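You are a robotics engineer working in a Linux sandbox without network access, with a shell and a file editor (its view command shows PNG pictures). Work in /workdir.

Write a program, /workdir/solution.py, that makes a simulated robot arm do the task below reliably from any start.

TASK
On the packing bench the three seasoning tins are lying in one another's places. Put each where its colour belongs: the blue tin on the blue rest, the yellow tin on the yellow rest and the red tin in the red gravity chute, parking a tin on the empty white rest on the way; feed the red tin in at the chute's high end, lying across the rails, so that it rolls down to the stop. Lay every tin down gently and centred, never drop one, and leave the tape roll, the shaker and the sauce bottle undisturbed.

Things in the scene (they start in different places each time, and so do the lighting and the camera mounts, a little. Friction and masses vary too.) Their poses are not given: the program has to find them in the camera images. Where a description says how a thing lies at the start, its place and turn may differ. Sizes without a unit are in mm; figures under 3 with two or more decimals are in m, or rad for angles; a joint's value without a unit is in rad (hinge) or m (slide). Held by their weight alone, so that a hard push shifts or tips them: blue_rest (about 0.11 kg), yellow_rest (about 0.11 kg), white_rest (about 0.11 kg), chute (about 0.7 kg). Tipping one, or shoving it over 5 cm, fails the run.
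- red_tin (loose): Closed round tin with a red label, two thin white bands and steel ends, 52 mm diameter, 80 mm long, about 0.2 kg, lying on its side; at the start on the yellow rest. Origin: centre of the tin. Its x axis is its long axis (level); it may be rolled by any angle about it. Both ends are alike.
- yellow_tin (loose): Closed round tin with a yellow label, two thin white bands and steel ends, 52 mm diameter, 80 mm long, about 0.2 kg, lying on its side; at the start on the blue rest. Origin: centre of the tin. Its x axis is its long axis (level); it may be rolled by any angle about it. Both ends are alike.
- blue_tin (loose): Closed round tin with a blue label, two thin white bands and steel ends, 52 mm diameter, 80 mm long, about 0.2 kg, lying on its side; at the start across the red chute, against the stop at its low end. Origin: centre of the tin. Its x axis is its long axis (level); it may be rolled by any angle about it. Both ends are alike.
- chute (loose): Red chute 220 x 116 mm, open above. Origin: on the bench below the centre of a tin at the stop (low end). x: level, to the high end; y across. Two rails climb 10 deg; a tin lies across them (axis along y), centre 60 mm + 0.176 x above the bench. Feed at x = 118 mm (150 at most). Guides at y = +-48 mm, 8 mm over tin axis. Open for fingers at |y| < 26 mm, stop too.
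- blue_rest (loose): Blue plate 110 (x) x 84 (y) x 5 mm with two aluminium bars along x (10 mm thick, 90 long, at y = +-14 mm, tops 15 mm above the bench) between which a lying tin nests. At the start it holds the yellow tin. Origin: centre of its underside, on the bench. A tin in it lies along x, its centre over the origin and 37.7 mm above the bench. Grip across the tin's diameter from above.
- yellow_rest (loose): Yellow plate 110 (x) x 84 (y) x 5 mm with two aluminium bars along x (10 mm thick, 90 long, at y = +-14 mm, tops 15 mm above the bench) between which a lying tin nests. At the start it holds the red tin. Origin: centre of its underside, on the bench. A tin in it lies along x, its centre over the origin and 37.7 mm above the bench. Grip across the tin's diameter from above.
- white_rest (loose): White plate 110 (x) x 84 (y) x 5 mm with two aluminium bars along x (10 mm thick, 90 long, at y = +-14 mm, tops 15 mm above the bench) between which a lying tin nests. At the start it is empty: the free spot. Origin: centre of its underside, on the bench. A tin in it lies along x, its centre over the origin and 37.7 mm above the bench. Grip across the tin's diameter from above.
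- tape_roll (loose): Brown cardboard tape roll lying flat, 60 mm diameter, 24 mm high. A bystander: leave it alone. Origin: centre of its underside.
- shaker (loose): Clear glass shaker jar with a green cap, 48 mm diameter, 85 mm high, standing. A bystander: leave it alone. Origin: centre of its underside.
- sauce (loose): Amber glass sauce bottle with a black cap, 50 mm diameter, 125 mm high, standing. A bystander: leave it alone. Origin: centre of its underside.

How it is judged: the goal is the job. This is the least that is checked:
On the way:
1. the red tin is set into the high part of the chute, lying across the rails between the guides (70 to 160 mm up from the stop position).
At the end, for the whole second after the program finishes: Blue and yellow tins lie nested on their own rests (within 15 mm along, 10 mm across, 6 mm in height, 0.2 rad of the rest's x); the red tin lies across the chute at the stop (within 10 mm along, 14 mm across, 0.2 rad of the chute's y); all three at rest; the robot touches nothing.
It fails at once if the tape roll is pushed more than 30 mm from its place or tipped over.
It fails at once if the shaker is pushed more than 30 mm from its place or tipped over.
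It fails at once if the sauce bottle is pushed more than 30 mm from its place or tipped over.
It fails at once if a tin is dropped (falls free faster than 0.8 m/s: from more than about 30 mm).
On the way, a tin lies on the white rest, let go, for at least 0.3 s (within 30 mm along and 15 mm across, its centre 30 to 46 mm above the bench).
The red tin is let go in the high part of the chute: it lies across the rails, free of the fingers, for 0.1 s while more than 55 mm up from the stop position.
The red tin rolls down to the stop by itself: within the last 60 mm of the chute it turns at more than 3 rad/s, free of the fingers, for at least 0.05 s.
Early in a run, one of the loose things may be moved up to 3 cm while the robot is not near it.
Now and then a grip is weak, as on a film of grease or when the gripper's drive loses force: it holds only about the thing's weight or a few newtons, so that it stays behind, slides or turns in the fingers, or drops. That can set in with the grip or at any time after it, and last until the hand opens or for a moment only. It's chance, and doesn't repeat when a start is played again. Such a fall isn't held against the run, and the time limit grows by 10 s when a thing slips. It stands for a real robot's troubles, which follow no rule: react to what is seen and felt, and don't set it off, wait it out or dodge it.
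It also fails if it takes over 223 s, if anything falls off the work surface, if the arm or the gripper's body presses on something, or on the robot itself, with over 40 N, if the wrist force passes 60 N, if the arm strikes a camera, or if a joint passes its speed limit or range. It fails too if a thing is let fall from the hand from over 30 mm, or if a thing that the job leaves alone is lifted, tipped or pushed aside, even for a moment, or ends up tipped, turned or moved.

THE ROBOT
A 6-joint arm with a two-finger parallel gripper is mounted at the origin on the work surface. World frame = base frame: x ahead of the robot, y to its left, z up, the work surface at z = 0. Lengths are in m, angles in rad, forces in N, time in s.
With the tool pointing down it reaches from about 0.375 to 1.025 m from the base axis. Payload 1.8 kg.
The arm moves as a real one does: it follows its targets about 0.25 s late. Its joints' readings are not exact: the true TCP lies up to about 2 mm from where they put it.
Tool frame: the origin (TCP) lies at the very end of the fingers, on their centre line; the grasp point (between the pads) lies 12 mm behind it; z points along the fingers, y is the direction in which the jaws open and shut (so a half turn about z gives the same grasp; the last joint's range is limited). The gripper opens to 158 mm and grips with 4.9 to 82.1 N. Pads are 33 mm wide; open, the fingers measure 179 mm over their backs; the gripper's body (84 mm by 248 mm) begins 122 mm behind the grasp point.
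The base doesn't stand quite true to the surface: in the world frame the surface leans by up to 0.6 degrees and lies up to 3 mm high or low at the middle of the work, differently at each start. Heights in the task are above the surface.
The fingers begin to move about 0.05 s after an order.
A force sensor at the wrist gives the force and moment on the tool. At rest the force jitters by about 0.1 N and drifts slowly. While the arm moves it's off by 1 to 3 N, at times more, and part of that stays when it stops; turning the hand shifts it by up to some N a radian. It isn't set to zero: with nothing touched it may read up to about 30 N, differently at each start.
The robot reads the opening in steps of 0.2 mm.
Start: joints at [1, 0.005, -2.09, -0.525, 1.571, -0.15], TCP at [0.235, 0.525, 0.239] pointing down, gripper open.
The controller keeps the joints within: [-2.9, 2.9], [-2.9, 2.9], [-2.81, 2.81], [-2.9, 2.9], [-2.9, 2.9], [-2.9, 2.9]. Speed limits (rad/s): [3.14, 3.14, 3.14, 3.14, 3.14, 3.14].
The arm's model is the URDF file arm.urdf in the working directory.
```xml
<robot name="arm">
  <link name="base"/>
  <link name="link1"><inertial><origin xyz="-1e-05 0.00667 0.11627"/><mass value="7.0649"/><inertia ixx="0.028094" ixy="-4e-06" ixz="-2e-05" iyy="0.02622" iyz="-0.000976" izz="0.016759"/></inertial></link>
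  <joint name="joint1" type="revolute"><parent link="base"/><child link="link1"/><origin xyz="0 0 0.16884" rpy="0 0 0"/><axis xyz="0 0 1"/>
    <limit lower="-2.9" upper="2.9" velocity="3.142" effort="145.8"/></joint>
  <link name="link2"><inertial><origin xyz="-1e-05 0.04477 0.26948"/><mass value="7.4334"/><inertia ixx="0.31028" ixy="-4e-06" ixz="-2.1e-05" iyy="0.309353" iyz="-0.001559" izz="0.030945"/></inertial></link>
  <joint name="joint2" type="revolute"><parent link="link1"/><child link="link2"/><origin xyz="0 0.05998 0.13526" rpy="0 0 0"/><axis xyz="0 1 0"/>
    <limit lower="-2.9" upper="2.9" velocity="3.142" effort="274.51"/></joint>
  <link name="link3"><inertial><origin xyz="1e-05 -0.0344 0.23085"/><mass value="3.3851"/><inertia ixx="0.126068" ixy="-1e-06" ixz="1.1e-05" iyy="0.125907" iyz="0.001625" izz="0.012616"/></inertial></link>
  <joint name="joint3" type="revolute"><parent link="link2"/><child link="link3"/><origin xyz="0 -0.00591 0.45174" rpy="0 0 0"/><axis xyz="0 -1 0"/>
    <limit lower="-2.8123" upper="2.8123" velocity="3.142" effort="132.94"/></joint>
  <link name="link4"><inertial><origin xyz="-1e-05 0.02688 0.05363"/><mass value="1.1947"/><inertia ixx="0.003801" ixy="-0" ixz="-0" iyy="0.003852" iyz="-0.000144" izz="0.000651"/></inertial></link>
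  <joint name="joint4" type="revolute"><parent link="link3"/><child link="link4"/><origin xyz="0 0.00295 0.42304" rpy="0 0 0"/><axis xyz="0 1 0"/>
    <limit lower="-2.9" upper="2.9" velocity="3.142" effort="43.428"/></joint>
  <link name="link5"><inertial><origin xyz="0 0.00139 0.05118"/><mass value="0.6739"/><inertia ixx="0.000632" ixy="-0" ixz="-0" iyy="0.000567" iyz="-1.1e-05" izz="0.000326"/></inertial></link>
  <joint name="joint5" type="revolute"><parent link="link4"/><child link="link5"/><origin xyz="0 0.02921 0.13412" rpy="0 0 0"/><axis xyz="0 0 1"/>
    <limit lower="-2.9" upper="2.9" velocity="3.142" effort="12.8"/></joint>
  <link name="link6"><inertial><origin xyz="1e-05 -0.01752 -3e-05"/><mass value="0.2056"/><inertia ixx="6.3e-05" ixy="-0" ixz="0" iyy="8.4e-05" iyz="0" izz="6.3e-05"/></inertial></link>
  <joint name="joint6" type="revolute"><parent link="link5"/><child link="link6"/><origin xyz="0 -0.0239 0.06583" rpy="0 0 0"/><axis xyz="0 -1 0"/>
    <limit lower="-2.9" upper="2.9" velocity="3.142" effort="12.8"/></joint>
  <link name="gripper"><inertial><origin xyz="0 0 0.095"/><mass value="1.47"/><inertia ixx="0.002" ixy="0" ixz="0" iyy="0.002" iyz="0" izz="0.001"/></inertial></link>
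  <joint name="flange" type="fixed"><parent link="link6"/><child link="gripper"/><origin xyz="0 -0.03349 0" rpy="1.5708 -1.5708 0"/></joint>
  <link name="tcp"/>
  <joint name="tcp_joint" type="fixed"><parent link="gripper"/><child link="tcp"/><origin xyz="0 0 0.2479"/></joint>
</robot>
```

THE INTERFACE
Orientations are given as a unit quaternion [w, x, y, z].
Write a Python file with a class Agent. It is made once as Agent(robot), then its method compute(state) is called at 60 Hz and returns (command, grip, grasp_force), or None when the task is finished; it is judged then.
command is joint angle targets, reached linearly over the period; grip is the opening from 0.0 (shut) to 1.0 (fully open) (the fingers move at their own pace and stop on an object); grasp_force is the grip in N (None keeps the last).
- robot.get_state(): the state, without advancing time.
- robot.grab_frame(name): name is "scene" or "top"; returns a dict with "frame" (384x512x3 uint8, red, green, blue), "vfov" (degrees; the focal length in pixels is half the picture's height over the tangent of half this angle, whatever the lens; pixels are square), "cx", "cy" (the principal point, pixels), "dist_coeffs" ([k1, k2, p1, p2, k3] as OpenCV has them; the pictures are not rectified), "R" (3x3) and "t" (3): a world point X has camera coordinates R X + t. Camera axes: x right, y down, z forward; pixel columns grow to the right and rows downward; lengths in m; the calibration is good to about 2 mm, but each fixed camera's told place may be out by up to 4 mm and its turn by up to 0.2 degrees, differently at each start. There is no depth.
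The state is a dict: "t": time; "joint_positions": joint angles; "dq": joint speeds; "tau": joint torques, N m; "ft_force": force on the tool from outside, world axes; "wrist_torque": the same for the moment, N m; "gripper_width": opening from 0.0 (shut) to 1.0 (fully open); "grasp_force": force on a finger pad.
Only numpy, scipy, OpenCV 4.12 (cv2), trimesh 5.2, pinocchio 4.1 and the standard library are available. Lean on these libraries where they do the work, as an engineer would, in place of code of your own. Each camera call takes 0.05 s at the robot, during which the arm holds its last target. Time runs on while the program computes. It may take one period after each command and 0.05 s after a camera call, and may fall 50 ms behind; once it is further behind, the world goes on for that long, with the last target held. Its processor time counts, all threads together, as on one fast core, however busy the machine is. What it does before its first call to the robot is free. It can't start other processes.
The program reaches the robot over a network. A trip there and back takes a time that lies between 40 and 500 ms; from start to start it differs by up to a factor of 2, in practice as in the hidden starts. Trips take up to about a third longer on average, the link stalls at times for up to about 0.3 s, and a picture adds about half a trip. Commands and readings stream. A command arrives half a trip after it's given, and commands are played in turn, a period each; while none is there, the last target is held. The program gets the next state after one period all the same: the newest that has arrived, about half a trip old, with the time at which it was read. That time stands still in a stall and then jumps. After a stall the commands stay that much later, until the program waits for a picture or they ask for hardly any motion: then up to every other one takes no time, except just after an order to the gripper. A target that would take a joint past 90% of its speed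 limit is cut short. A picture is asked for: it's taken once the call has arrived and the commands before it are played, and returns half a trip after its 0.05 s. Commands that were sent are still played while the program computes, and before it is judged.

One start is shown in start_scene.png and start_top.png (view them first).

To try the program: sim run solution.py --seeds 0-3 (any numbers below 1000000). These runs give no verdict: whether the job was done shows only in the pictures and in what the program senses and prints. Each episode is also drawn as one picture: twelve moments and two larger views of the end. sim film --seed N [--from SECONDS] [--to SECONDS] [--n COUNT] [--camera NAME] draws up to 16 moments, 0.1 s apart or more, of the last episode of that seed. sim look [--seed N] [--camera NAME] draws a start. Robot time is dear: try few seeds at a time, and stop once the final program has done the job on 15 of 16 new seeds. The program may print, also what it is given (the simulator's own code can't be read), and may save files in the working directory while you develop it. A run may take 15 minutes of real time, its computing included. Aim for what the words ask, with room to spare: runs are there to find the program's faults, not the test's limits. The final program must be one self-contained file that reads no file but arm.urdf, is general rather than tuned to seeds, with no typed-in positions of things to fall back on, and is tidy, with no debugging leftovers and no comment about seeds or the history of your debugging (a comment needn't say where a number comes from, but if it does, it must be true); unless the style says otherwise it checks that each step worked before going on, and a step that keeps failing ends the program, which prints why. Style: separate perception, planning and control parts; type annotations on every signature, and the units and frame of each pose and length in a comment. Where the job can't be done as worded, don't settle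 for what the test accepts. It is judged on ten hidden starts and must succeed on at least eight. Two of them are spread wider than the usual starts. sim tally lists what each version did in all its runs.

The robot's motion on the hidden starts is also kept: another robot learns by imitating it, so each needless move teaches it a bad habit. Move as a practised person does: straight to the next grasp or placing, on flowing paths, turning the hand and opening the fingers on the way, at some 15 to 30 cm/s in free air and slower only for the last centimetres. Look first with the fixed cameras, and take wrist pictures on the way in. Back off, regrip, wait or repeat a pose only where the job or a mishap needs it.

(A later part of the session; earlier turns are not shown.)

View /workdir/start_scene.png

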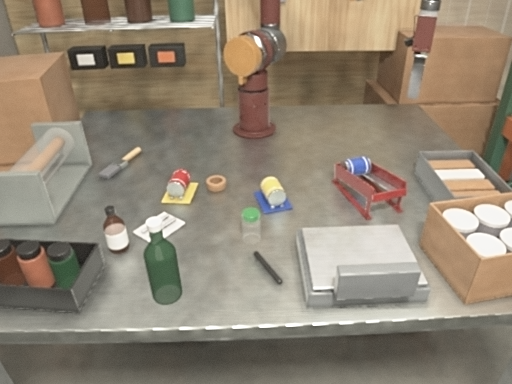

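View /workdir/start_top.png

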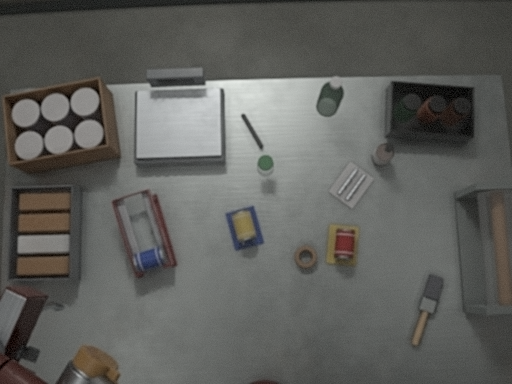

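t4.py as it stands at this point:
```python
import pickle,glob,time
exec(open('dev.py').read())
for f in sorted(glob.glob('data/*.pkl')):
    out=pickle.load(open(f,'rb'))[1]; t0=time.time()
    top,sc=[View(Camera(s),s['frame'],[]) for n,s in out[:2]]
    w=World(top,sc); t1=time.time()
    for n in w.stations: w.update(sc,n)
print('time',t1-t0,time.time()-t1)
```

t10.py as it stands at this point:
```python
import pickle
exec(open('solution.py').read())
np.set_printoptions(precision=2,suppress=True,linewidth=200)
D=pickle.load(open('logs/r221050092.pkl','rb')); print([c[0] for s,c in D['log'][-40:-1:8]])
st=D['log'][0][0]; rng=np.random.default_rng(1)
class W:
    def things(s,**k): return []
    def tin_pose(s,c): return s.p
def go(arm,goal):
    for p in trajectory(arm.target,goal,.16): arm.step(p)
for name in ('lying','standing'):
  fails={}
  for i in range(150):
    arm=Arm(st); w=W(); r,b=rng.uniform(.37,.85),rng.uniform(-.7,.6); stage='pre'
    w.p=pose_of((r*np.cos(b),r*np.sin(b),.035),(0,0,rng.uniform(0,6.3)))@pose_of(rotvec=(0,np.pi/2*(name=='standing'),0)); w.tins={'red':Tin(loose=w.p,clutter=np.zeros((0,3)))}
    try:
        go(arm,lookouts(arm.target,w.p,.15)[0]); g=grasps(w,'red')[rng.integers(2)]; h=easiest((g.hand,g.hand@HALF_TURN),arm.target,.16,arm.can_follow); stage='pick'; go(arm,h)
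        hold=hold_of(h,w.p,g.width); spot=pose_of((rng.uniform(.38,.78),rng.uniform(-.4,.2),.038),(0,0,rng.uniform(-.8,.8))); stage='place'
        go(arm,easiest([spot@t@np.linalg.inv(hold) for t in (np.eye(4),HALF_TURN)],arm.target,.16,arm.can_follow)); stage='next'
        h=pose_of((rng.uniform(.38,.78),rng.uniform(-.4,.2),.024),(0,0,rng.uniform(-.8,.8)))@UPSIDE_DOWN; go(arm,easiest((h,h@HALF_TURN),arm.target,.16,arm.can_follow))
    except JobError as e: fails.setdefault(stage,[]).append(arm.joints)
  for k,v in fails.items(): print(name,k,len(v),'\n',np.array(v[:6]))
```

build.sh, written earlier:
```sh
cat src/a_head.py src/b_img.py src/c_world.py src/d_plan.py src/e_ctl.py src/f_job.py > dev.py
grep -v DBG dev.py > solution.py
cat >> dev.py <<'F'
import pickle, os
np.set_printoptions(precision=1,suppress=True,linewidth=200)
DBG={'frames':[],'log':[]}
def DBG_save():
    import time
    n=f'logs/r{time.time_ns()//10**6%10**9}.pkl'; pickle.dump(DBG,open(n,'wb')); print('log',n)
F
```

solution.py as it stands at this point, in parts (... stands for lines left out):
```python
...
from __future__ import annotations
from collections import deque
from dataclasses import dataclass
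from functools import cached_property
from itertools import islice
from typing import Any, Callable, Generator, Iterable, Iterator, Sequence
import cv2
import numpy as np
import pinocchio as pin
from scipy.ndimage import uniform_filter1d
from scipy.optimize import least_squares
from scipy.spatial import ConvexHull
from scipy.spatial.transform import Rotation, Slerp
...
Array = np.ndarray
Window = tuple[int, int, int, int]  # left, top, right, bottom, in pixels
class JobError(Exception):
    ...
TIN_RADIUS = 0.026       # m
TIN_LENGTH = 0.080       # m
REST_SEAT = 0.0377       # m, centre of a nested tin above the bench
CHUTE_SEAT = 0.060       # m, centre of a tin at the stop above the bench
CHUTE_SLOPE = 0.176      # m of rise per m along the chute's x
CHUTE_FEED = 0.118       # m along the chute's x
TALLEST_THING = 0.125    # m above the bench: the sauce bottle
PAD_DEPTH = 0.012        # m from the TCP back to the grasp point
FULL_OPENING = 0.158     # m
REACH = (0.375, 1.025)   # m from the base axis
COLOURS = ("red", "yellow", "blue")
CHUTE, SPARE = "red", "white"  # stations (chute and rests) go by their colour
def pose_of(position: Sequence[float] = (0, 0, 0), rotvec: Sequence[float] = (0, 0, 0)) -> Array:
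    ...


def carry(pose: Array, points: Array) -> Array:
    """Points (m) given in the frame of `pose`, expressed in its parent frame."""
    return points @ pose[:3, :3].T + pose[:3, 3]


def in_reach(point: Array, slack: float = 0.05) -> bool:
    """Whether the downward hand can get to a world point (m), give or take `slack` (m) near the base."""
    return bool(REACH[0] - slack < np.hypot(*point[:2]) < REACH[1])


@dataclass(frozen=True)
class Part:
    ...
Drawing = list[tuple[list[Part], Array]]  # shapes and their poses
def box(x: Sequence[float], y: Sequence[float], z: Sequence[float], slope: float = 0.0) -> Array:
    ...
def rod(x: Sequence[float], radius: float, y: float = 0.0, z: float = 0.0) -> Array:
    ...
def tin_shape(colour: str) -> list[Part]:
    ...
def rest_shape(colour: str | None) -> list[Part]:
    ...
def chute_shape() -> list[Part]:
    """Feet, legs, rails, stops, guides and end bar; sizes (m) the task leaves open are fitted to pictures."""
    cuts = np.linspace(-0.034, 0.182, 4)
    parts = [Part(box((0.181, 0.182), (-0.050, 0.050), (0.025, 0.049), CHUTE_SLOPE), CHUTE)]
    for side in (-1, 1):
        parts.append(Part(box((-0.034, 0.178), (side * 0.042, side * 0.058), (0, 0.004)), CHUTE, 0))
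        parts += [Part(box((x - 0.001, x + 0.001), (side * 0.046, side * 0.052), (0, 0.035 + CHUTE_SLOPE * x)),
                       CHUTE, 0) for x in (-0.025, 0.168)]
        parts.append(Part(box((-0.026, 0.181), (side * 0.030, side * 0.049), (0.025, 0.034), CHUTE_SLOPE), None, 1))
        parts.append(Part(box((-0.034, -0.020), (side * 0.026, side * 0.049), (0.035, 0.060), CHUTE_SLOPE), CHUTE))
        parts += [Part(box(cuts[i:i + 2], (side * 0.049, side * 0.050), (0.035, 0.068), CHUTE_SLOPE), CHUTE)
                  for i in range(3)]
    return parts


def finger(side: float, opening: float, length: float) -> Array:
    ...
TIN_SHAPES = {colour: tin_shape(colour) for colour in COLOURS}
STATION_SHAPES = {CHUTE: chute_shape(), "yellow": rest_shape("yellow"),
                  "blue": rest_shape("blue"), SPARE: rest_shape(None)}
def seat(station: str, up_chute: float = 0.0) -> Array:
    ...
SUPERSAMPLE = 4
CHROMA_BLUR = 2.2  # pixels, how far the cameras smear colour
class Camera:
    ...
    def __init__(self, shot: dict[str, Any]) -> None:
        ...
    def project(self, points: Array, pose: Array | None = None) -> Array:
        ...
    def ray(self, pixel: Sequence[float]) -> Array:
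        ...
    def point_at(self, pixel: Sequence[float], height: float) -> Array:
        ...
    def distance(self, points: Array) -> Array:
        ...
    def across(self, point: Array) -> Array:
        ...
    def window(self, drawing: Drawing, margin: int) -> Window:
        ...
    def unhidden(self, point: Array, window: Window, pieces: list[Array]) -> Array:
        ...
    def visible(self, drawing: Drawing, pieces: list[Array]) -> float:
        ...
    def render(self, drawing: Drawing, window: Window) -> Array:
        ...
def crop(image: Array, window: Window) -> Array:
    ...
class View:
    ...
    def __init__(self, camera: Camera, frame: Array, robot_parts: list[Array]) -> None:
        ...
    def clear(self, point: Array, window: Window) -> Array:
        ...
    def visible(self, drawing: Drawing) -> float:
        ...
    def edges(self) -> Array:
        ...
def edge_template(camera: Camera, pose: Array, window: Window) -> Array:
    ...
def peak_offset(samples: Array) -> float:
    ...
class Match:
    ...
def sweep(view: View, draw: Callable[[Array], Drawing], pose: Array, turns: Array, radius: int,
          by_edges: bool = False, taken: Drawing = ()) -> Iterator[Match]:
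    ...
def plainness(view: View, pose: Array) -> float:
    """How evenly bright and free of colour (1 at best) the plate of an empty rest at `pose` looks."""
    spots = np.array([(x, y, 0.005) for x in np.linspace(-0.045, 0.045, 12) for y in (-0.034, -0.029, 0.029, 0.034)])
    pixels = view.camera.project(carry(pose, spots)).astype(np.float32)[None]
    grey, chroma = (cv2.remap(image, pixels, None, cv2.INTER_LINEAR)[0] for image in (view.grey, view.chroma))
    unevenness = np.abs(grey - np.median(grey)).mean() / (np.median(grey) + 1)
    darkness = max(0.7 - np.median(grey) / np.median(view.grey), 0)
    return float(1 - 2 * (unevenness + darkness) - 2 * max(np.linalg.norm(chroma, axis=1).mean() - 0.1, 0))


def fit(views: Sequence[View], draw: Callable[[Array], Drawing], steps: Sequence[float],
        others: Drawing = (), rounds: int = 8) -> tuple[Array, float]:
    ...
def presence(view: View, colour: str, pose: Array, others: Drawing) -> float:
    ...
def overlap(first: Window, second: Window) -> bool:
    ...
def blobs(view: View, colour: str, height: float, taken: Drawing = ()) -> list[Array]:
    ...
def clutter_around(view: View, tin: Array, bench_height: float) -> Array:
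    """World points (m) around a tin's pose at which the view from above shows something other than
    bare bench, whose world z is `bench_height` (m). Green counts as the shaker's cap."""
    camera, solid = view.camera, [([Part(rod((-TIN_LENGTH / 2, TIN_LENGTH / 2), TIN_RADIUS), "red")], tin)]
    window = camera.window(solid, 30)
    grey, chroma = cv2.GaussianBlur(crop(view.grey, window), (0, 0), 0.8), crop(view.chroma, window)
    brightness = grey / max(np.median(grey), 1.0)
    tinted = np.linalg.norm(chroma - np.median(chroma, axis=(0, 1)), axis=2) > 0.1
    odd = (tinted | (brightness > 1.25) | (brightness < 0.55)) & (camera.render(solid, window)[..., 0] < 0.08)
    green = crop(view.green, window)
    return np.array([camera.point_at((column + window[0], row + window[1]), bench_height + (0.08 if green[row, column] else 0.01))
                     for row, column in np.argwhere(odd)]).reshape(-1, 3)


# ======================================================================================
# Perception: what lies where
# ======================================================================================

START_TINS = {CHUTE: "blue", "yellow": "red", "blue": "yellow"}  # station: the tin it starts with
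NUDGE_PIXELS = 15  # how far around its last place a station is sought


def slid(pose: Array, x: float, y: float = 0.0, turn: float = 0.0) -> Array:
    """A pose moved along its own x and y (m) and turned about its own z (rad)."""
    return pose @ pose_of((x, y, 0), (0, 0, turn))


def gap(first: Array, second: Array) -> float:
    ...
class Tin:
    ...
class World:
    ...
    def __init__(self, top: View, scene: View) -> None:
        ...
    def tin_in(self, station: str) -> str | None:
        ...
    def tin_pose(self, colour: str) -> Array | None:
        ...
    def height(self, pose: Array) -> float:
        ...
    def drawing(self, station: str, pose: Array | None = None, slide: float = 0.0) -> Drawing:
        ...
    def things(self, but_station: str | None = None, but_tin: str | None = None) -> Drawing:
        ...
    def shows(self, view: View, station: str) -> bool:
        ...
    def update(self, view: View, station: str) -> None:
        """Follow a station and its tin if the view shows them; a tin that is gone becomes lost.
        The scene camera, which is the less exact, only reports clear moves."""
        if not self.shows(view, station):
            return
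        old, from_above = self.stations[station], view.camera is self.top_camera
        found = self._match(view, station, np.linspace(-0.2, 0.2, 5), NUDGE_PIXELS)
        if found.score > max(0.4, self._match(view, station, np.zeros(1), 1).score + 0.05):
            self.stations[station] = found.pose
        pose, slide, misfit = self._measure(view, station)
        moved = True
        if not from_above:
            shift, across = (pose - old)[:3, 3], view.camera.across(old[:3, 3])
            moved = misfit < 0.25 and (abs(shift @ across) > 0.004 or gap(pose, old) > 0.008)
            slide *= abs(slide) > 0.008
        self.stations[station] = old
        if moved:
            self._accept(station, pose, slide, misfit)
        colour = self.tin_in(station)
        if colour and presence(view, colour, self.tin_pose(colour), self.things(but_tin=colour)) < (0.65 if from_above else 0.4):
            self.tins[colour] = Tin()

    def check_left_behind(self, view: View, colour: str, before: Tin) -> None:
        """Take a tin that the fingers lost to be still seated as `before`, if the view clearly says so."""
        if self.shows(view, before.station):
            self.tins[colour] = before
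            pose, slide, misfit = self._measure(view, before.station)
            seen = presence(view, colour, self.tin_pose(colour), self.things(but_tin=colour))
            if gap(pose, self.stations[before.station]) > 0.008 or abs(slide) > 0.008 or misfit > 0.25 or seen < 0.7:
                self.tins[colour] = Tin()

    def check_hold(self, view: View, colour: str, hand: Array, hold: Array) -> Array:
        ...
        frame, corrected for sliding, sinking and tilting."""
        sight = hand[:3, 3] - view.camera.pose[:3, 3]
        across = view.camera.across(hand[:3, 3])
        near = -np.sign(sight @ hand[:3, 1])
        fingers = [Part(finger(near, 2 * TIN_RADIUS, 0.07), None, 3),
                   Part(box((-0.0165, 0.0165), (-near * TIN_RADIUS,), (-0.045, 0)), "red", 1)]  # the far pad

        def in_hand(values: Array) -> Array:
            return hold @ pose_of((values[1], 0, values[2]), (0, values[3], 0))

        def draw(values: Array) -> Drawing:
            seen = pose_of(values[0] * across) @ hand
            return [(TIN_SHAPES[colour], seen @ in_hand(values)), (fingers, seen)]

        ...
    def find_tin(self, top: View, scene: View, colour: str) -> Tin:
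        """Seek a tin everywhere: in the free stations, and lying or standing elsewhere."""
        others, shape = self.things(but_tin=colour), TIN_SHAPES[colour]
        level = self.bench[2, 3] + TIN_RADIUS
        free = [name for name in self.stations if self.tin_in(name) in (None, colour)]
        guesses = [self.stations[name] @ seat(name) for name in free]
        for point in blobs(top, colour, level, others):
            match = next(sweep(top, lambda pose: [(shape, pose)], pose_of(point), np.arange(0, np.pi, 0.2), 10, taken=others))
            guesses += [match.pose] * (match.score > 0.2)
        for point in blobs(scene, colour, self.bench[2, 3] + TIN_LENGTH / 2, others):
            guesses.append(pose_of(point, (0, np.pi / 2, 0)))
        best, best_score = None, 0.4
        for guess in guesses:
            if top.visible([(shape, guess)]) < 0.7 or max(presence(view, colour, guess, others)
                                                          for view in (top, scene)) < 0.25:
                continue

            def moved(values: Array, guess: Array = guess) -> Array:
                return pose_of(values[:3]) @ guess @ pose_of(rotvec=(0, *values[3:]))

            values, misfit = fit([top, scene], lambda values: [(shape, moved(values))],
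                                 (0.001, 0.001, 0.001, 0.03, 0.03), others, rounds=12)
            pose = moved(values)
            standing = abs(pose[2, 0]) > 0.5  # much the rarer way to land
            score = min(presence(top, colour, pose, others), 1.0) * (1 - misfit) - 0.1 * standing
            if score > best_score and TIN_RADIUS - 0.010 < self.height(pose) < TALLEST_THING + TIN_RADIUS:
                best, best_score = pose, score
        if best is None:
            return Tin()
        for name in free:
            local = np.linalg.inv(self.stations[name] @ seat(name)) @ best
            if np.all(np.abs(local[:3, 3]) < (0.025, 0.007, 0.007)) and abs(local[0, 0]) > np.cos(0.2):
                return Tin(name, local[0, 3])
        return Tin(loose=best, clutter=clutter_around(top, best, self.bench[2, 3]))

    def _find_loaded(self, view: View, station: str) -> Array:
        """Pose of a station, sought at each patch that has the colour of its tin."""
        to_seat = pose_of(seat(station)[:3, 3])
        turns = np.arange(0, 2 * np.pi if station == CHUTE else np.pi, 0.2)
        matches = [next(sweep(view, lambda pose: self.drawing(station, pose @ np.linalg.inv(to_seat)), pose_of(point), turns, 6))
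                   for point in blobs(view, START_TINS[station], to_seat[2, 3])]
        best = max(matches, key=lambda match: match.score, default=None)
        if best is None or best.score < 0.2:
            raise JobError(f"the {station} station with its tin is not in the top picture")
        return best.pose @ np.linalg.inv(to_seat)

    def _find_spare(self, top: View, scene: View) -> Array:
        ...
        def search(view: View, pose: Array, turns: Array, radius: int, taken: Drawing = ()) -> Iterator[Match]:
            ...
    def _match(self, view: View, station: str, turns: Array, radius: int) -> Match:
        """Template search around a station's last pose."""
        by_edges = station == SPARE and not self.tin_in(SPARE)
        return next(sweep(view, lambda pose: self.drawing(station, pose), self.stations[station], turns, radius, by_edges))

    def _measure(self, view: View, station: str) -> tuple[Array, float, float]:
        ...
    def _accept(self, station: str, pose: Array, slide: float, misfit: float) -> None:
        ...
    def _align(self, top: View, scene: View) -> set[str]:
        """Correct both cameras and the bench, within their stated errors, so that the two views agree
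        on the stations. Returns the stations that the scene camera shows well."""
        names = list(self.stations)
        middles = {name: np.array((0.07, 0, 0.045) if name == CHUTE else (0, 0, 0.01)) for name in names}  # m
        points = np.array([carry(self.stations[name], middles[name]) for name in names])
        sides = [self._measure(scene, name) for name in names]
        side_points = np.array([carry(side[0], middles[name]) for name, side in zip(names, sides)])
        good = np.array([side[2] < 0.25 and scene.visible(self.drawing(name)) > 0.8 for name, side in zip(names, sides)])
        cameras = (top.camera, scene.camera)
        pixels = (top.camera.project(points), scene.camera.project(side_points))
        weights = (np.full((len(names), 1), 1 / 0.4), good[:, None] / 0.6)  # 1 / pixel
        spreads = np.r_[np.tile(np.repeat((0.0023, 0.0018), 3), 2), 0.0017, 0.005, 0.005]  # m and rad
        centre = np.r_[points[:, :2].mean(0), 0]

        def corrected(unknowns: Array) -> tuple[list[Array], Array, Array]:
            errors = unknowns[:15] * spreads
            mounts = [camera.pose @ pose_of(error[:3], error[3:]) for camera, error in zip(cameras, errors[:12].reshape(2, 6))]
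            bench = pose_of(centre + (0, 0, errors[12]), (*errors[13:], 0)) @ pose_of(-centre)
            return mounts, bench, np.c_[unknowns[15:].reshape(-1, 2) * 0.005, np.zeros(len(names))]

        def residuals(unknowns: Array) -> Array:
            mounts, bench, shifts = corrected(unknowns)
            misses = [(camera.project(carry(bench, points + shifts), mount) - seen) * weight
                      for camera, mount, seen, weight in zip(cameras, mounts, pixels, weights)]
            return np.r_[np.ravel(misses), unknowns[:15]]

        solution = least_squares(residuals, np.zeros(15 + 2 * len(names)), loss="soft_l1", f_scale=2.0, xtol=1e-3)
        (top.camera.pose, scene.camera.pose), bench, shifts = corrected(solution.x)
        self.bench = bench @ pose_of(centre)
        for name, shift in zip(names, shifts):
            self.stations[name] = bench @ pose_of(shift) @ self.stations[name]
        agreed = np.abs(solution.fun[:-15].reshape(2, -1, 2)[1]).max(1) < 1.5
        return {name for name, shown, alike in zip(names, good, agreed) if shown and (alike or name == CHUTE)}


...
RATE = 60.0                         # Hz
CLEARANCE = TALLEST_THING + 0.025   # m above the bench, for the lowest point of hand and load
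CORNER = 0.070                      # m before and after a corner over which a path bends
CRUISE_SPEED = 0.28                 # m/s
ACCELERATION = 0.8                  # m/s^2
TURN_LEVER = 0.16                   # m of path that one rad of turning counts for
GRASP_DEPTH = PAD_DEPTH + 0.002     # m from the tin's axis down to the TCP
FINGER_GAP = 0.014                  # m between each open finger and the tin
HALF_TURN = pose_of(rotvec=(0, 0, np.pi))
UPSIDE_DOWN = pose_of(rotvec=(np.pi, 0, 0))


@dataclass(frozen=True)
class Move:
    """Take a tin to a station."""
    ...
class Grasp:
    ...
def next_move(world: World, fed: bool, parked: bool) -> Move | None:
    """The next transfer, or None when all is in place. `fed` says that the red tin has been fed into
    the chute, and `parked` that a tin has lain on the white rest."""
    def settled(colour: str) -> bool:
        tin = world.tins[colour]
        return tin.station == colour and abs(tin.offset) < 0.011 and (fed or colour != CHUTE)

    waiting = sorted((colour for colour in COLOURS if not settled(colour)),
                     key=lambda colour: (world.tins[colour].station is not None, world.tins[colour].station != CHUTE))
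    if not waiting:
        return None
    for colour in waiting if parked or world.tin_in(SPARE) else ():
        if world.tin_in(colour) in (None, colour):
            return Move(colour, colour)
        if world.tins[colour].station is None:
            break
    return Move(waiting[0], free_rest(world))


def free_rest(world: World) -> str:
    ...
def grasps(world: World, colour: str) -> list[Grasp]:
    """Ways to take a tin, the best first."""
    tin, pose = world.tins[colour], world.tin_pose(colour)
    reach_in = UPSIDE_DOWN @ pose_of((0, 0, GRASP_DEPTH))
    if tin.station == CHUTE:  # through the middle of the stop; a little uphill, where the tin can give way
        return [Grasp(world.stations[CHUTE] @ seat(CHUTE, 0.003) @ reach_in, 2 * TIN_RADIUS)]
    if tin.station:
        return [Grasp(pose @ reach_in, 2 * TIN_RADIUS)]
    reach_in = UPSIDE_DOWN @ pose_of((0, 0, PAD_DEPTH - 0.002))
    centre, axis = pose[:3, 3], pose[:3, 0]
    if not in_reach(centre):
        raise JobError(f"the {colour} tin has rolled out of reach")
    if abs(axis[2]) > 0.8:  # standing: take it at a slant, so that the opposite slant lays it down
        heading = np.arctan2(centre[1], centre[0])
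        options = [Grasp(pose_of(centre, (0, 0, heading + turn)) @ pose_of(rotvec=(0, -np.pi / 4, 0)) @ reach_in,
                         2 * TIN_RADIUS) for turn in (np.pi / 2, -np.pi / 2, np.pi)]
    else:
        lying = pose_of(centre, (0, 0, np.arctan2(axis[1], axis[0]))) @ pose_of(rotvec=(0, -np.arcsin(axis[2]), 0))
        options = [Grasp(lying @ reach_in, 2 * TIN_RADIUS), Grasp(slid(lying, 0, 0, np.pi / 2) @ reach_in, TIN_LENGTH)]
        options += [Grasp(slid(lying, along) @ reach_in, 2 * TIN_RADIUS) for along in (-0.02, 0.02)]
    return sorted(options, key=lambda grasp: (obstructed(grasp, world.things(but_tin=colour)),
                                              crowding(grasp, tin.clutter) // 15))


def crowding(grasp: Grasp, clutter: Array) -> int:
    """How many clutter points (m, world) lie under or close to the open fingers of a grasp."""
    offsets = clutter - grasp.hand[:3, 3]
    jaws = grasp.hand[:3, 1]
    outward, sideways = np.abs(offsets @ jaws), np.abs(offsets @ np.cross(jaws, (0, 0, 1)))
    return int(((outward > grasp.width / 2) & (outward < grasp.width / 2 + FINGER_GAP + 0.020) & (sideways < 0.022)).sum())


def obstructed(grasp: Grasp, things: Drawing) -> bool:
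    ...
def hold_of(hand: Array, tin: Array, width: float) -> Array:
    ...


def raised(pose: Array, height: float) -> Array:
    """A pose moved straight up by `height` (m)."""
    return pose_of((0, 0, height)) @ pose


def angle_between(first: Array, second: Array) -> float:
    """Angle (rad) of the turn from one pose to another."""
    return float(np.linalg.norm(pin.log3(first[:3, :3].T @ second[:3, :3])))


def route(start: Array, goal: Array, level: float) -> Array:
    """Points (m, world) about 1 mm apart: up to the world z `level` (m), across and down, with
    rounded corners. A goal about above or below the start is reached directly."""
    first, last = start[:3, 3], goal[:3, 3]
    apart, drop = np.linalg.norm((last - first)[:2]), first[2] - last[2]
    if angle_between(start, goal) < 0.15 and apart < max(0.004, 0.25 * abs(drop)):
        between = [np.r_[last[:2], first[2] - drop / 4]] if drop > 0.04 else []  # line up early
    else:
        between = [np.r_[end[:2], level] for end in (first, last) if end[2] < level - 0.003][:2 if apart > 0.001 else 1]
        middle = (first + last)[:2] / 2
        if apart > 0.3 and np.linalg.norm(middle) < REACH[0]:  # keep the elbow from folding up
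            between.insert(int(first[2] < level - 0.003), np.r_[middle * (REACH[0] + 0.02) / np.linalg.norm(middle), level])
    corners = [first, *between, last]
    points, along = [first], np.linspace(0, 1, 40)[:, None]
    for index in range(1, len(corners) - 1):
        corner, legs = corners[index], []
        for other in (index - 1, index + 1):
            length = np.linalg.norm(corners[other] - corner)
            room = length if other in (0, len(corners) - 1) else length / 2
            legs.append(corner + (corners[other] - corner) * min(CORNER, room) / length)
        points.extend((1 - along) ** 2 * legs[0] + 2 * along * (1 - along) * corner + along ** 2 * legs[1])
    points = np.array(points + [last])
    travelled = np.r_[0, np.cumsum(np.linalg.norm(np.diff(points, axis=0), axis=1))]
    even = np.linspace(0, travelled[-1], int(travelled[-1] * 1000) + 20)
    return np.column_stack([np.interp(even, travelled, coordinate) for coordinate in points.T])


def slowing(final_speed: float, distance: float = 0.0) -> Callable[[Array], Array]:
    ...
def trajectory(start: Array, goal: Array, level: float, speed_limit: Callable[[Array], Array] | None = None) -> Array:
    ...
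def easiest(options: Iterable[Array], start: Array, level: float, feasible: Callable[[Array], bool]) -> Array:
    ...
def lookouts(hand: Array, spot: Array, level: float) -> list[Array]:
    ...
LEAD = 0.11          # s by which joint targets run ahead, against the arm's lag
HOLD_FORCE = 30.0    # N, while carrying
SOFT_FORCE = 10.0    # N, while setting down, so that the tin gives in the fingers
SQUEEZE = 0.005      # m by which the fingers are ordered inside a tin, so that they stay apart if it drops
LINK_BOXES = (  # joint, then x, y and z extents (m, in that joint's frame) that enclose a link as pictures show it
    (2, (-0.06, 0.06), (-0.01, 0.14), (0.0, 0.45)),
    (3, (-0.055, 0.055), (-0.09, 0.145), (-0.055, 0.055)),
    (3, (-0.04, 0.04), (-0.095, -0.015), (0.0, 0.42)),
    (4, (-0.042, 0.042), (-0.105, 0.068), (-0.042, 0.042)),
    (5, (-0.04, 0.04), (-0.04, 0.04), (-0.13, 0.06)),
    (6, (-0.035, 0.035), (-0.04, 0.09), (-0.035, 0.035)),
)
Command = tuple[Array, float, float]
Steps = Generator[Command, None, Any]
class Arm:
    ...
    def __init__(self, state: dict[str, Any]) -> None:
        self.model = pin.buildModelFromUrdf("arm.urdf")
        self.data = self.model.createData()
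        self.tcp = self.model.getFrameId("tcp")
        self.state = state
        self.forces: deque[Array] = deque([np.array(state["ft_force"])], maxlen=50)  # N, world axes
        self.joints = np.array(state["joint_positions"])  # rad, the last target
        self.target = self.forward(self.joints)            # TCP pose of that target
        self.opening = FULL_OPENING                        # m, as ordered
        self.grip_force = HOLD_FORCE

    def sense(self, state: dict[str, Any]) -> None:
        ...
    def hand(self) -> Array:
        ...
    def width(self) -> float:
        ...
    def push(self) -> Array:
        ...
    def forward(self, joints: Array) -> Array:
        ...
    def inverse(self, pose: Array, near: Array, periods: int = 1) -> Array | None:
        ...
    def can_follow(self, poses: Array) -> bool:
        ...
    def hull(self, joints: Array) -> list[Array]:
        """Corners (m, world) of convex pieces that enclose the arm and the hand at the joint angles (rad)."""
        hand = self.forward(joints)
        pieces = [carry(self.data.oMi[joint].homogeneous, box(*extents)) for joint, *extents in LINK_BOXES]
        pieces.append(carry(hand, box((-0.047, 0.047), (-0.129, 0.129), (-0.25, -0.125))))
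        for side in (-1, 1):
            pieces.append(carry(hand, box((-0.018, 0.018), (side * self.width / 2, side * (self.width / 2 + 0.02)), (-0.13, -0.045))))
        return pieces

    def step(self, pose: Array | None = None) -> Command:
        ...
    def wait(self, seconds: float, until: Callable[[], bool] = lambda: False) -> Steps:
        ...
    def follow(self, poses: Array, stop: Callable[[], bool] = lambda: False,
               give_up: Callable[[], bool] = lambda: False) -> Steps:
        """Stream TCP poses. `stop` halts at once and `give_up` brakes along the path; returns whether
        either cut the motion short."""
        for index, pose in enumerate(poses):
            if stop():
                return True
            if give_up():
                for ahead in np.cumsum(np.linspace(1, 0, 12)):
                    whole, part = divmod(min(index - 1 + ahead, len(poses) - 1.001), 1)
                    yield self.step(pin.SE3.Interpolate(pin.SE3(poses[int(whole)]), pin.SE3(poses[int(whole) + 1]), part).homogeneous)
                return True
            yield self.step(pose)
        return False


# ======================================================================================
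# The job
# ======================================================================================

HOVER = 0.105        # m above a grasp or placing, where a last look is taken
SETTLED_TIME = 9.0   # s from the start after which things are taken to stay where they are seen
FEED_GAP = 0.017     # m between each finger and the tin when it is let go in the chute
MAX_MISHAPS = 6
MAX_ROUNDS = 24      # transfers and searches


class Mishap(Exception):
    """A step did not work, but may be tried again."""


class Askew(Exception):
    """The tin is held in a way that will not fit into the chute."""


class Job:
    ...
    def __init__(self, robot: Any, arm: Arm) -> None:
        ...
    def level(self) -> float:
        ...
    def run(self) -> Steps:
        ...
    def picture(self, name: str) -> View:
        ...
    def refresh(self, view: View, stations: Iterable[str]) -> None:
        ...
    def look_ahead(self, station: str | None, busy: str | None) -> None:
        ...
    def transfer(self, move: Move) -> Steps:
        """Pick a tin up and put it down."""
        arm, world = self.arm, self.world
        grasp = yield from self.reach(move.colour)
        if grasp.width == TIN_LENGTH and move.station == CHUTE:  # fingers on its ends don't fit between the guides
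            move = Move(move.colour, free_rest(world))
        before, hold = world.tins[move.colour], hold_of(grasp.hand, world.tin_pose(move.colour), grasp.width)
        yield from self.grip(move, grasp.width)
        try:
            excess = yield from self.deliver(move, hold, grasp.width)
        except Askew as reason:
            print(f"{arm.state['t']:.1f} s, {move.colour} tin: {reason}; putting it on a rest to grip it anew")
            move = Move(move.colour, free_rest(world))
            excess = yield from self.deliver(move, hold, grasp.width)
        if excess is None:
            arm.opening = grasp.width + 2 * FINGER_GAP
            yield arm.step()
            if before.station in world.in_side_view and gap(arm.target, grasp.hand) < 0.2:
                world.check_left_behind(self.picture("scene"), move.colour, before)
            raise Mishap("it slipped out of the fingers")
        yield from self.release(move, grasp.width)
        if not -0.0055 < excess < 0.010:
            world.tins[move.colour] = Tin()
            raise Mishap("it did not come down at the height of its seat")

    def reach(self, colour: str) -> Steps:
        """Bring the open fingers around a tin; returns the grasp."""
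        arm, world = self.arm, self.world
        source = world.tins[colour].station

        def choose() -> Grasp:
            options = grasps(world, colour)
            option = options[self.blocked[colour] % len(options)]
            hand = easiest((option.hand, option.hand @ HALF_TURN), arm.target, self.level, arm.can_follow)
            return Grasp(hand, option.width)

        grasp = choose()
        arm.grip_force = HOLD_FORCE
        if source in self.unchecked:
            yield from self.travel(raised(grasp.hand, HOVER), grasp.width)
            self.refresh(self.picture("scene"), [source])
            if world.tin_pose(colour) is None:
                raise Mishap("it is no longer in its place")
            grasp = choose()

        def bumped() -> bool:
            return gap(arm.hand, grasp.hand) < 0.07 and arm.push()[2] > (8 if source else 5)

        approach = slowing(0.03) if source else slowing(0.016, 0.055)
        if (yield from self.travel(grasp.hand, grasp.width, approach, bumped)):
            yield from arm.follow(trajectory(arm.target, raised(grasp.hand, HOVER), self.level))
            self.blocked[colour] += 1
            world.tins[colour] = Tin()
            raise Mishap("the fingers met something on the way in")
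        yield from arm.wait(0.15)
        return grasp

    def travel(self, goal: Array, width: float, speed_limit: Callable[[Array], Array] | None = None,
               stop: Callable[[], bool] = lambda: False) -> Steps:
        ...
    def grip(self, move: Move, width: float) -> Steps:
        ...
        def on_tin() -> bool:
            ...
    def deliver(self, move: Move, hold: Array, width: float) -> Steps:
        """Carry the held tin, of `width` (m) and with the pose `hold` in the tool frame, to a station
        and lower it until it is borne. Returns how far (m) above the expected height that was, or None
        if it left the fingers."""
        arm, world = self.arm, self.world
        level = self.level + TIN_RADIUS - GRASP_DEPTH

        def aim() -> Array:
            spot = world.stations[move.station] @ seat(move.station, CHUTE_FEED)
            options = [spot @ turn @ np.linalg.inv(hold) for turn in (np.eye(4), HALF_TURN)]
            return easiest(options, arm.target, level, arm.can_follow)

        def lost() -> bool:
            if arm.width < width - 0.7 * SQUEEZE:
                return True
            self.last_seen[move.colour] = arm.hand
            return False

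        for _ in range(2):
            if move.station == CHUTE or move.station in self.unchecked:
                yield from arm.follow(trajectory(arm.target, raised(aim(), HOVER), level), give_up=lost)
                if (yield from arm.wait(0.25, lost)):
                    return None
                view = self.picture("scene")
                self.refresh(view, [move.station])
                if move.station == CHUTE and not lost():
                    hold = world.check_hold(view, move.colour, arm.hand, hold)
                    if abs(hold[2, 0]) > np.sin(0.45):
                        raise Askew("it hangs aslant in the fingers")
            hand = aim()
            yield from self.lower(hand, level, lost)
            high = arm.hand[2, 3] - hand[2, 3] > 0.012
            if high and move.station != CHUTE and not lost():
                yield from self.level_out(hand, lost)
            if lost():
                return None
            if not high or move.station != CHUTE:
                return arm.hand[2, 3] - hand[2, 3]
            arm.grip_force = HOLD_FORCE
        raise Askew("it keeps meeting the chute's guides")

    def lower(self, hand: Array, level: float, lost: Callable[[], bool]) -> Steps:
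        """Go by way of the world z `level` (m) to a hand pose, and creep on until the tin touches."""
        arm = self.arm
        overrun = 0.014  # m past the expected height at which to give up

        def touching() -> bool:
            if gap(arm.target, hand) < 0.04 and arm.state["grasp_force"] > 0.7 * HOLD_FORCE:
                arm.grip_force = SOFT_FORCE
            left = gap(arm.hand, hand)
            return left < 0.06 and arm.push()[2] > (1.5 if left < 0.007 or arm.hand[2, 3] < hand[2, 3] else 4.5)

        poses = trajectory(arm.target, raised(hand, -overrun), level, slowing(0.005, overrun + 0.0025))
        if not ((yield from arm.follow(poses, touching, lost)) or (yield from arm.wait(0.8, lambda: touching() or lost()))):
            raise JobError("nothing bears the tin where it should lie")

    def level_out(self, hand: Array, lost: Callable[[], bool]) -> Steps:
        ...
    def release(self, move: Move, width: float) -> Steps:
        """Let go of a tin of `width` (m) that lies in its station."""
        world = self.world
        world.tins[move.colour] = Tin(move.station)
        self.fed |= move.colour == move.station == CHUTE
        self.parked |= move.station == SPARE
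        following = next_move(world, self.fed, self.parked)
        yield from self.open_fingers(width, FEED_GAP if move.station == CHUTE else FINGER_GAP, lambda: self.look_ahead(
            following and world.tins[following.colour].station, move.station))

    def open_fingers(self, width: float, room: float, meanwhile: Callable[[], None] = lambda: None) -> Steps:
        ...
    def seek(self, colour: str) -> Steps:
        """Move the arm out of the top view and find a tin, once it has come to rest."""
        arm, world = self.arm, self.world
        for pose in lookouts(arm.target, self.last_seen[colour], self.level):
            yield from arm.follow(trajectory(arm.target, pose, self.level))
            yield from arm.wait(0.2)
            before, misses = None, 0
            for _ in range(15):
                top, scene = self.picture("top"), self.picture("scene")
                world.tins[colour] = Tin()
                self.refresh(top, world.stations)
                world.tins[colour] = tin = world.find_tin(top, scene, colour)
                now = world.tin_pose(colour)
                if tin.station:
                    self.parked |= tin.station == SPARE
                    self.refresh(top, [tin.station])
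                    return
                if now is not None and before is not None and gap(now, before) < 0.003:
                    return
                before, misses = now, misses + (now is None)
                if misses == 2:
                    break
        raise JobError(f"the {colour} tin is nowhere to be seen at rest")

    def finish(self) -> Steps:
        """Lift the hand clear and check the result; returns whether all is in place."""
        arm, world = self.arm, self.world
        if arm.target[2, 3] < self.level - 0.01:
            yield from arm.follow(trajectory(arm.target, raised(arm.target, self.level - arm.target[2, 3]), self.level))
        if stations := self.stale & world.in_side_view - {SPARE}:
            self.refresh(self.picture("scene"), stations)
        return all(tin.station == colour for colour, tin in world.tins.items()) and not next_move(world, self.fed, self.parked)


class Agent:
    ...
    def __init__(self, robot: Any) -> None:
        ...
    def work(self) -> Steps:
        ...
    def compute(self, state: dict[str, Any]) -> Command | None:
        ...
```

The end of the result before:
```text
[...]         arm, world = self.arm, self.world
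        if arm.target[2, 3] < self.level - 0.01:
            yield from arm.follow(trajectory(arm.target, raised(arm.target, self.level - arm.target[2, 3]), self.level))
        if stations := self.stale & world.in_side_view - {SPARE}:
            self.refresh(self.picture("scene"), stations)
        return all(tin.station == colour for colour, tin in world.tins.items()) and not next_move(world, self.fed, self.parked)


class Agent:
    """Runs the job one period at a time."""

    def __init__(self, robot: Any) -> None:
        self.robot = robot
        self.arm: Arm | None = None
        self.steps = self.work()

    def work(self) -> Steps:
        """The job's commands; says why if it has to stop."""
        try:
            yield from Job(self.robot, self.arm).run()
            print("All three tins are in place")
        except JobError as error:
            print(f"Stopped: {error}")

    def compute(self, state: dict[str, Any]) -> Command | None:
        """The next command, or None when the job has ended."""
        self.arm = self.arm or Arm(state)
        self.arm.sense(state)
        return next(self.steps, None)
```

```bash
cd /workdir; python - <<'E'
import re
F={n:open(f'src/{n}.py').read() for n in ('a_head','b_img','c_world','d_plan','e_ctl','f_job')}
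def rep(n,a,b):
    assert a in F[n],a
    F[n]=F[n].replace(a,b)
def cut(n,name):
    m=re.search(rf'^def {name}\(.*?\n\n\n',F[n],re.S|re.M); F[n]=F[n].replace(m.group(0),''); return m.group(0)
moved=cut('c_world','slid')+cut('d_plan','raised')+cut('c_world','gap')+cut('d_plan','angle_between')
rep('a_head','def in_reach(',moved+'def in_reach(')
rep('a_head','sizes (m) the task leaves open are fitted to pictures','sizes (m) not given are estimated from pictures')
# perception
rep('b_img','''    return np.array([camera.point_at((column + window[0], row + window[1]), bench_height + (0.08 if green[row, column] else 0.01))
''','''    heights = bench_height + np.where(green, 0.08, 0.01)  # m, world z
    return np.array([camera.point_at((column + window[0], row + window[1]), heights[row, column])
''')
rep('b_img','''    green = crop(view.green, window)
    heights = bench_height + np.where(green,''','''    heights = bench_height + np.where(crop(view.green, window),''')
rep('b_img','''    spots = np.array([(x, y, 0.005) for x in np.linspace(-0.045, 0.045, 12) for y in (-0.034, -0.029, 0.029, 0.034)])
''','''    spots = np.array([(x, y, 0.005) for x in np.linspace(-0.045, 0.045, 12)
                      for y in (-0.034, -0.029, 0.029, 0.034)])  # m, rest frame: beside the bars
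''')
rep('c_world','''        if colour and presence(view, colour, self.tin_pose(colour), self.things(but_tin=colour)) < (0.65 if from_above else 0.4):''','''        if colour and self._presence(view, colour) < (0.65 if from_above else 0.4):''')
rep('c_world','''            seen = presence(view, colour, self.tin_pose(colour), self.things(but_tin=colour))
''','''            seen = self._presence(view, colour)
''')
rep('c_world','''            if gap(pose, self.stations[before.station]) > 0.008 or abs(slide) > 0.008 or misfit > 0.25 or seen < 0.7:''','''            if max(gap(pose, self.stations[before.station]), abs(slide)) > SIDE_NOISE or misfit > 0.25 or seen < 0.7:''')
rep('c_world','''(abs(shift @ across) > 0.004 or gap(pose, old) > 0.008)
            slide *= abs(slide) > 0.008''','''(abs(shift @ across) > SIDE_NOISE / 2 or gap(pose, old) > SIDE_NOISE)
            slide *= abs(slide) > 2 * SIDE_NOISE''')
rep('c_world','''NUDGE_PIXELS = 15  # how far around its last place a station is sought
''','''NUDGE_PIXELS = 15   # how far around its last place a station is sought
SIDE_NOISE = 0.008  # m by which the scene camera alone may misjudge a distance along its line of sight
''')
rep('c_world','''    def _find_loaded(''','''    def _presence(self, view: View, colour: str) -> float:
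        """How well a view bears out a tin's known pose: near 1 if it is there."""
        return presence(view, colour, self.tin_pose(colour), self.things(but_tin=colour))

    def _find_loaded(''')
rep('c_world','''            match = next(sweep(top, lambda pose: [(shape, pose)], pose_of(point), np.arange(0, np.pi, 0.2), 10, taken=others))
''','''            turns = np.arange(0, np.pi, 0.2)  # rad
            match = next(sweep(top, lambda pose: [(shape, pose)], pose_of(point), turns, 10, taken=others))
''')
rep('c_world','''        matches = [next(sweep(view, lambda pose: self.drawing(station, pose @ np.linalg.inv(to_seat)), pose_of(point), turns, 6))
''','''        matches = [next(sweep(view, lambda pose: self.drawing(station, pose @ to_origin), pose_of(point), turns, 6))
''')
rep('c_world','''        to_seat = pose_of(seat(station)[:3, 3])
''','''        to_origin = pose_of(-seat(station)[:3, 3])  # the station, seen from the centre of its tin
''')
rep('c_world','to_seat[2, 3])]','-to_origin[2, 3])]')
rep('c_world','best.pose @ np.linalg.inv(to_seat)','best.pose @ to_origin')
rep('c_world','''        return next(sweep(view, lambda pose: self.drawing(station, pose), self.stations[station], turns, radius, by_edges))''','''        last = self.stations[station]
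        return next(sweep(view, lambda pose: self.drawing(station, pose), last, turns, radius, by_edges))''')
rep('c_world','''Template search around a station's last pose.''','''Template search around a station's last pose, over `turns` (rad) and `radius` (pixels).''')
rep('c_world','''        good = np.array([side[2] < 0.25 and scene.visible(self.drawing(name)) > 0.8 for name, side in zip(names, sides)])''','''        good = np.array([misfit < 0.25 and scene.visible(self.drawing(name)) > 0.8
                         for name, (_, _, misfit) in zip(names, sides)])''')
rep('c_world','''            mounts = [camera.pose @ pose_of(error[:3], error[3:]) for camera, error in zip(cameras, errors[:12].reshape(2, 6))]''','''            mounts = [camera.pose @ pose_of(error[:3], error[3:])
                      for camera, error in zip(cameras, errors[:12].reshape(2, 6))]''')
rep('c_world','''        def corrected(unknowns: Array) -> tuple[list[Array], Array, Array]:
''','''        def corrected(unknowns: Array) -> tuple[list[Array], Array, Array]:
            """Camera poses, the bench's correction and the stations' shifts (m, world)."""
''')
rep('c_world','''for name in names}  # m
''','''for name in names}
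''')
rep('c_world','''        middles = {''','''        # m, in each station's frame: the point whose pixels are compared
        middles = {''')
rep('c_world','''        def in_hand(values: Array) -> Array:
''','''        # values: the hand's shift across the line of sight, the tin's slide and rise (m), and its tilt (rad)
        def in_hand(values: Array) -> Array:
''')
rep('c_world','''            def moved(values: Array, guess: Array = guess) -> Array:
''','''            def moved(values: Array, guess: Array = guess) -> Array:
                """The guess after a shift (m, world) and turns about its own y and z (rad)."""
''')
rep('c_world','''@ seat(name)) @ best
''','''@ seat(name)) @ best  # m and rad, seat frame
''')
# planning
rep('d_plan','''    return int(((outward > grasp.width / 2) & (outward < grasp.width / 2 + FINGER_GAP + 0.020) & (sideways < 0.022)).sum())''','''    beyond = outward - grasp.width / 2  # m from the tin's surface
    return int(((beyond > 0) & (beyond < FINGER_GAP + 0.020) & (sideways < 0.022)).sum())''')
rep('d_plan','''        between = [np.r_[end[:2], level] for end in (first, last) if end[2] < level - 0.003][:2 if apart > 0.001 else 1]
        middle = (first + last)[:2] / 2
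        if apart > 0.3 and np.linalg.norm(middle) < REACH[0]:  # keep the elbow from folding up
            between.insert(int(first[2] < level - 0.003), np.r_[middle * (REACH[0] + 0.02) / np.linalg.norm(middle), level])
''','''        up, down = ([np.r_[end[:2], level]] if end[2] < level - 0.003 else [] for end in (first, last))
        middle = (first + last)[:2] / 2
        cramped = apart > 0.3 and np.linalg.norm(middle) < REACH[0]  # the elbow would fold up
        around = [np.r_[middle * (REACH[0] + 0.02) / np.linalg.norm(middle), level]] if cramped else []
        between = up + around + down if apart > 0.001 else up or down
''')
rep('d_plan','''    for colour in waiting if parked or world.tin_in(SPARE) else ():
        if world.tin_in(colour) in (None, colour):
            return Move(colour, colour)
        if world.tins[colour].station is None:
            break
''','''    if parked or world.tin_in(SPARE):
        for colour in waiting:
            if world.tin_in(colour) in (None, colour):
                return Move(colour, colour)
            if world.tins[colour].station is None:  # a loose tin is cleared away first
                break
''')
rep('d_plan','abs(tin.offset) < 0.011','abs(tin.offset) < OFF_CENTRE')
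rep('d_plan','HALF_TURN = ','OFF_CENTRE = 0.011                  # m along its axis from which a tin is seated anew\nHALF_TURN = ')
rep('d_plan','''"""Ways to take a tin, the best first."""''','''"""Ways to take a tin, the best first. Offsets are in m and rad, in the tin's frame."""''')
# control
rep('e_ctl','''        pieces.append(carry(hand, box((-0.047, 0.047), (-0.129, 0.129), (-0.25, -0.125))))
        for side in (-1, 1):
            pieces.append(carry(hand, box((-0.018, 0.018), (side * self.width / 2, side * (self.width / 2 + 0.02)), (-0.13, -0.045))))
        return pieces''','''        body = box((-0.047, 0.047), (-0.129, 0.129), (-0.25, -0.125))  # m, tool frame, as are the shanks
        shanks = [box((-0.018, 0.018), side * (self.width / 2 + np.array((0, 0.02))), (-0.13, -0.045))
                  for side in (-1, 1)]
        return pieces + [carry(hand, corners) for corners in (body, *shanks)]''')
rep('e_ctl','''                    yield self.step(pin.SE3.Interpolate(pin.SE3(poses[int(whole)]), pin.SE3(poses[int(whole) + 1]), part).homogeneous)''','''                    behind, in_front = (pin.SE3(poses[int(whole) + step]) for step in (0, 1))
                    yield self.step(pin.SE3.Interpolate(behind, in_front, part).homogeneous)''')
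rep('e_ctl','''        self.joints = np.array(state["joint_positions"])  # rad''','''        self.joints = np.array(state["joint_positions"])   # rad''')
rep('e_ctl','''        self.grip_force = HOLD_FORCE
''','''        self.grip_force = HOLD_FORCE                       # N, as ordered
''')
# job
rep('f_job','''        if not ((yield from arm.follow(poses, touching, lost)) or (yield from arm.wait(0.8, lambda: touching() or lost()))):
            raise JobError("nothing bears the tin where it should lie")
''','''        if not (yield from arm.follow(poses, touching, lost)):
            yield from arm.wait(0.8, lambda: touching() or lost())
''')
rep('f_job','overrun = 0.014  # m past the expected height at which to give up','overrun = 0.014  # m past the expected height: by then even the bare bench would bear the tin')
rep('f_job','''            left = gap(arm.hand, hand)
            return left < 0.06 and arm.push()[2] > (1.5 if left < 0.007 or arm.hand[2, 3] < hand[2, 3] else 4.5)''','''            creeping = arm.hand[2, 3] - hand[2, 3] < 0.007  # m; the force reads more truly then
            return gap(arm.hand, hand) < 0.06 and arm.push()[2] > (1.5 if creeping else 4.5)  # m and N''')
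rep('f_job','''arm.state["grasp_force"] > 0.7 * HOLD_FORCE:
''','''arm.state["grasp_force"] > 0.7 * HOLD_FORCE:  # m and N
''')
rep('f_job','if not -0.0055 < excess < 0.010:','if not SEATED_RANGE[0] < excess < SEATED_RANGE[1]:')
rep('f_job','hand[2, 3] > 0.012','hand[2, 3] > EARLY_TOUCH')
rep('f_job','np.sin(0.45)','np.sin(MAX_TILT)')
rep('f_job','''HOVER = 0.105        # m above a grasp or placing, where a last look is taken
SETTLED_TIME = 9.0   # s from the start after which things are taken to stay where they are seen
FEED_GAP = 0.017     # m between each finger and the tin when it is let go in the chute
MAX_MISHAPS = 6
MAX_ROUNDS = 24      # transfers and searches
''','''HOVER = 0.105                    # m above a grasp or placing, where a last look is taken
SETTLED_TIME = 9.0               # s from the start after which things are taken to stay where they are seen
FEED_GAP = 0.017                 # m between each finger and the tin when it is let go in the chute
SEATED_RANGE = (-0.0055, 0.010)  # m above the expected height within which a tin comes down in its seat
EARLY_TOUCH = 0.012              # m above the expected height from which a tin is tilted or has met a guide
MAX_TILT = 0.45                  # rad of tilt in the fingers that the hand makes up for at the chute
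MAX_MISHAPS = 6
MAX_ROUNDS = 24                  # transfers and searches
''')
rep('f_job','if source in self.unchecked:','if source in self.unchecked & world.in_side_view:')
rep('f_job','or move.station in self.unchecked:','or move.station in self.unchecked & world.in_side_view:')
rep('f_job','> (8 if source else 5)','> (8 if source else 5)  # m and N')
rep('f_job','slowing(0.016, 0.055)','slowing(0.016, 0.055)  # m/s and m: feel the way to a loose tin')
rep('f_job','gap(arm.target, grasp.hand) < 0.2:','gap(arm.target, grasp.hand) < 0.2:  # m')
rep('f_job','gap(now, before) < 0.003:','gap(now, before) < 0.003:  # m')
rep('f_job','self.stale & world.in_side_view - {SPARE}','(self.stale & world.in_side_view) - {SPARE}')
rep('f_job','''        return all(tin.station == colour for colour, tin in world.tins.items()) and not next_move(world, self.fed, self.parked)''','''        return next_move(world, self.fed, self.parked) is None''')
rep('f_job','''        yield from self.open_fingers(width, FEED_GAP if move.station == CHUTE else FINGER_GAP, lambda: self.look_ahead(
            following and world.tins[following.colour].station, move.station))''','''        source = world.tins[following.colour].station if following else None
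        room = FEED_GAP if move.station == CHUTE else FINGER_GAP
        yield from self.open_fingers(width, room, lambda: self.look_ahead(source, move.station))''')
for n,s in F.items(): open(f'src/{n}.py','w').write(s)
E
sh build.sh; awk 'length>120{print FNR": "length}' solution.py; grep -n DBG solution.py; python -m pyflakes solution.py 2>&1 | head; export OMP_NUM_THREADS=1; python t4.py | grep -E "MOVED|time"; python t10.py | grep -E "^(lying|stand)"; sim run solution.py --seeds 1000-1003
```

```text
time 1.2110464572906494 0.08977007865905762
standing place 18 
standing next 5 
seed 1000: ran (43.15 s, 0.99 s of it while the program computed)
  peaks (forces smoothed over 0.04 s; joint_speed as a share of its limit): {'wrist_N': 12.48, 'joint_speed': 0.5}
  printed:
    33.8 s, blue tin: it slipped out of the fingers
    All three tins are in place
seed 1001: ran (46.23 s, 1.38 s of it while the program computed)
  peaks (forces smoothed over 0.04 s; joint_speed as a share of its limit): {'wrist_N': 9.48, 'joint_speed': 0.42}
  printed:
    14.9 s, red tin: it slipped out of the fingers
    18.4 s, red tin: it slipped out of the fingers
    All three tins are in place
seed 1002: ran (38.61 s, 0.97 s of it while the program computed)
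  peaks (forces smoothed over 0.04 s; joint_speed as a share of its limit): {'wrist_N': 9.19, 'joint_speed': 0.51}
  printed:
    All three tins are in place
seed 1003: ran (42.52 s, 1.38 s of it while the program computed)
  peaks (forces smoothed over 0.04 s; joint_speed as a share of its limit): {'wrist_N': 11.83, 'joint_speed': 0.57}
  printed:
    All three tins are in place
seed 1000 drawn, picture: /workdir/pics/film_101_1000.png
seed 1001 drawn, picture: /workdir/pics/film_101_1001.png
seed 1002 drawn, picture: /workdir/pics/film_101_1002.png
seed 1003 drawn, picture: /workdir/pics/film_101_1003.png
4 run
```

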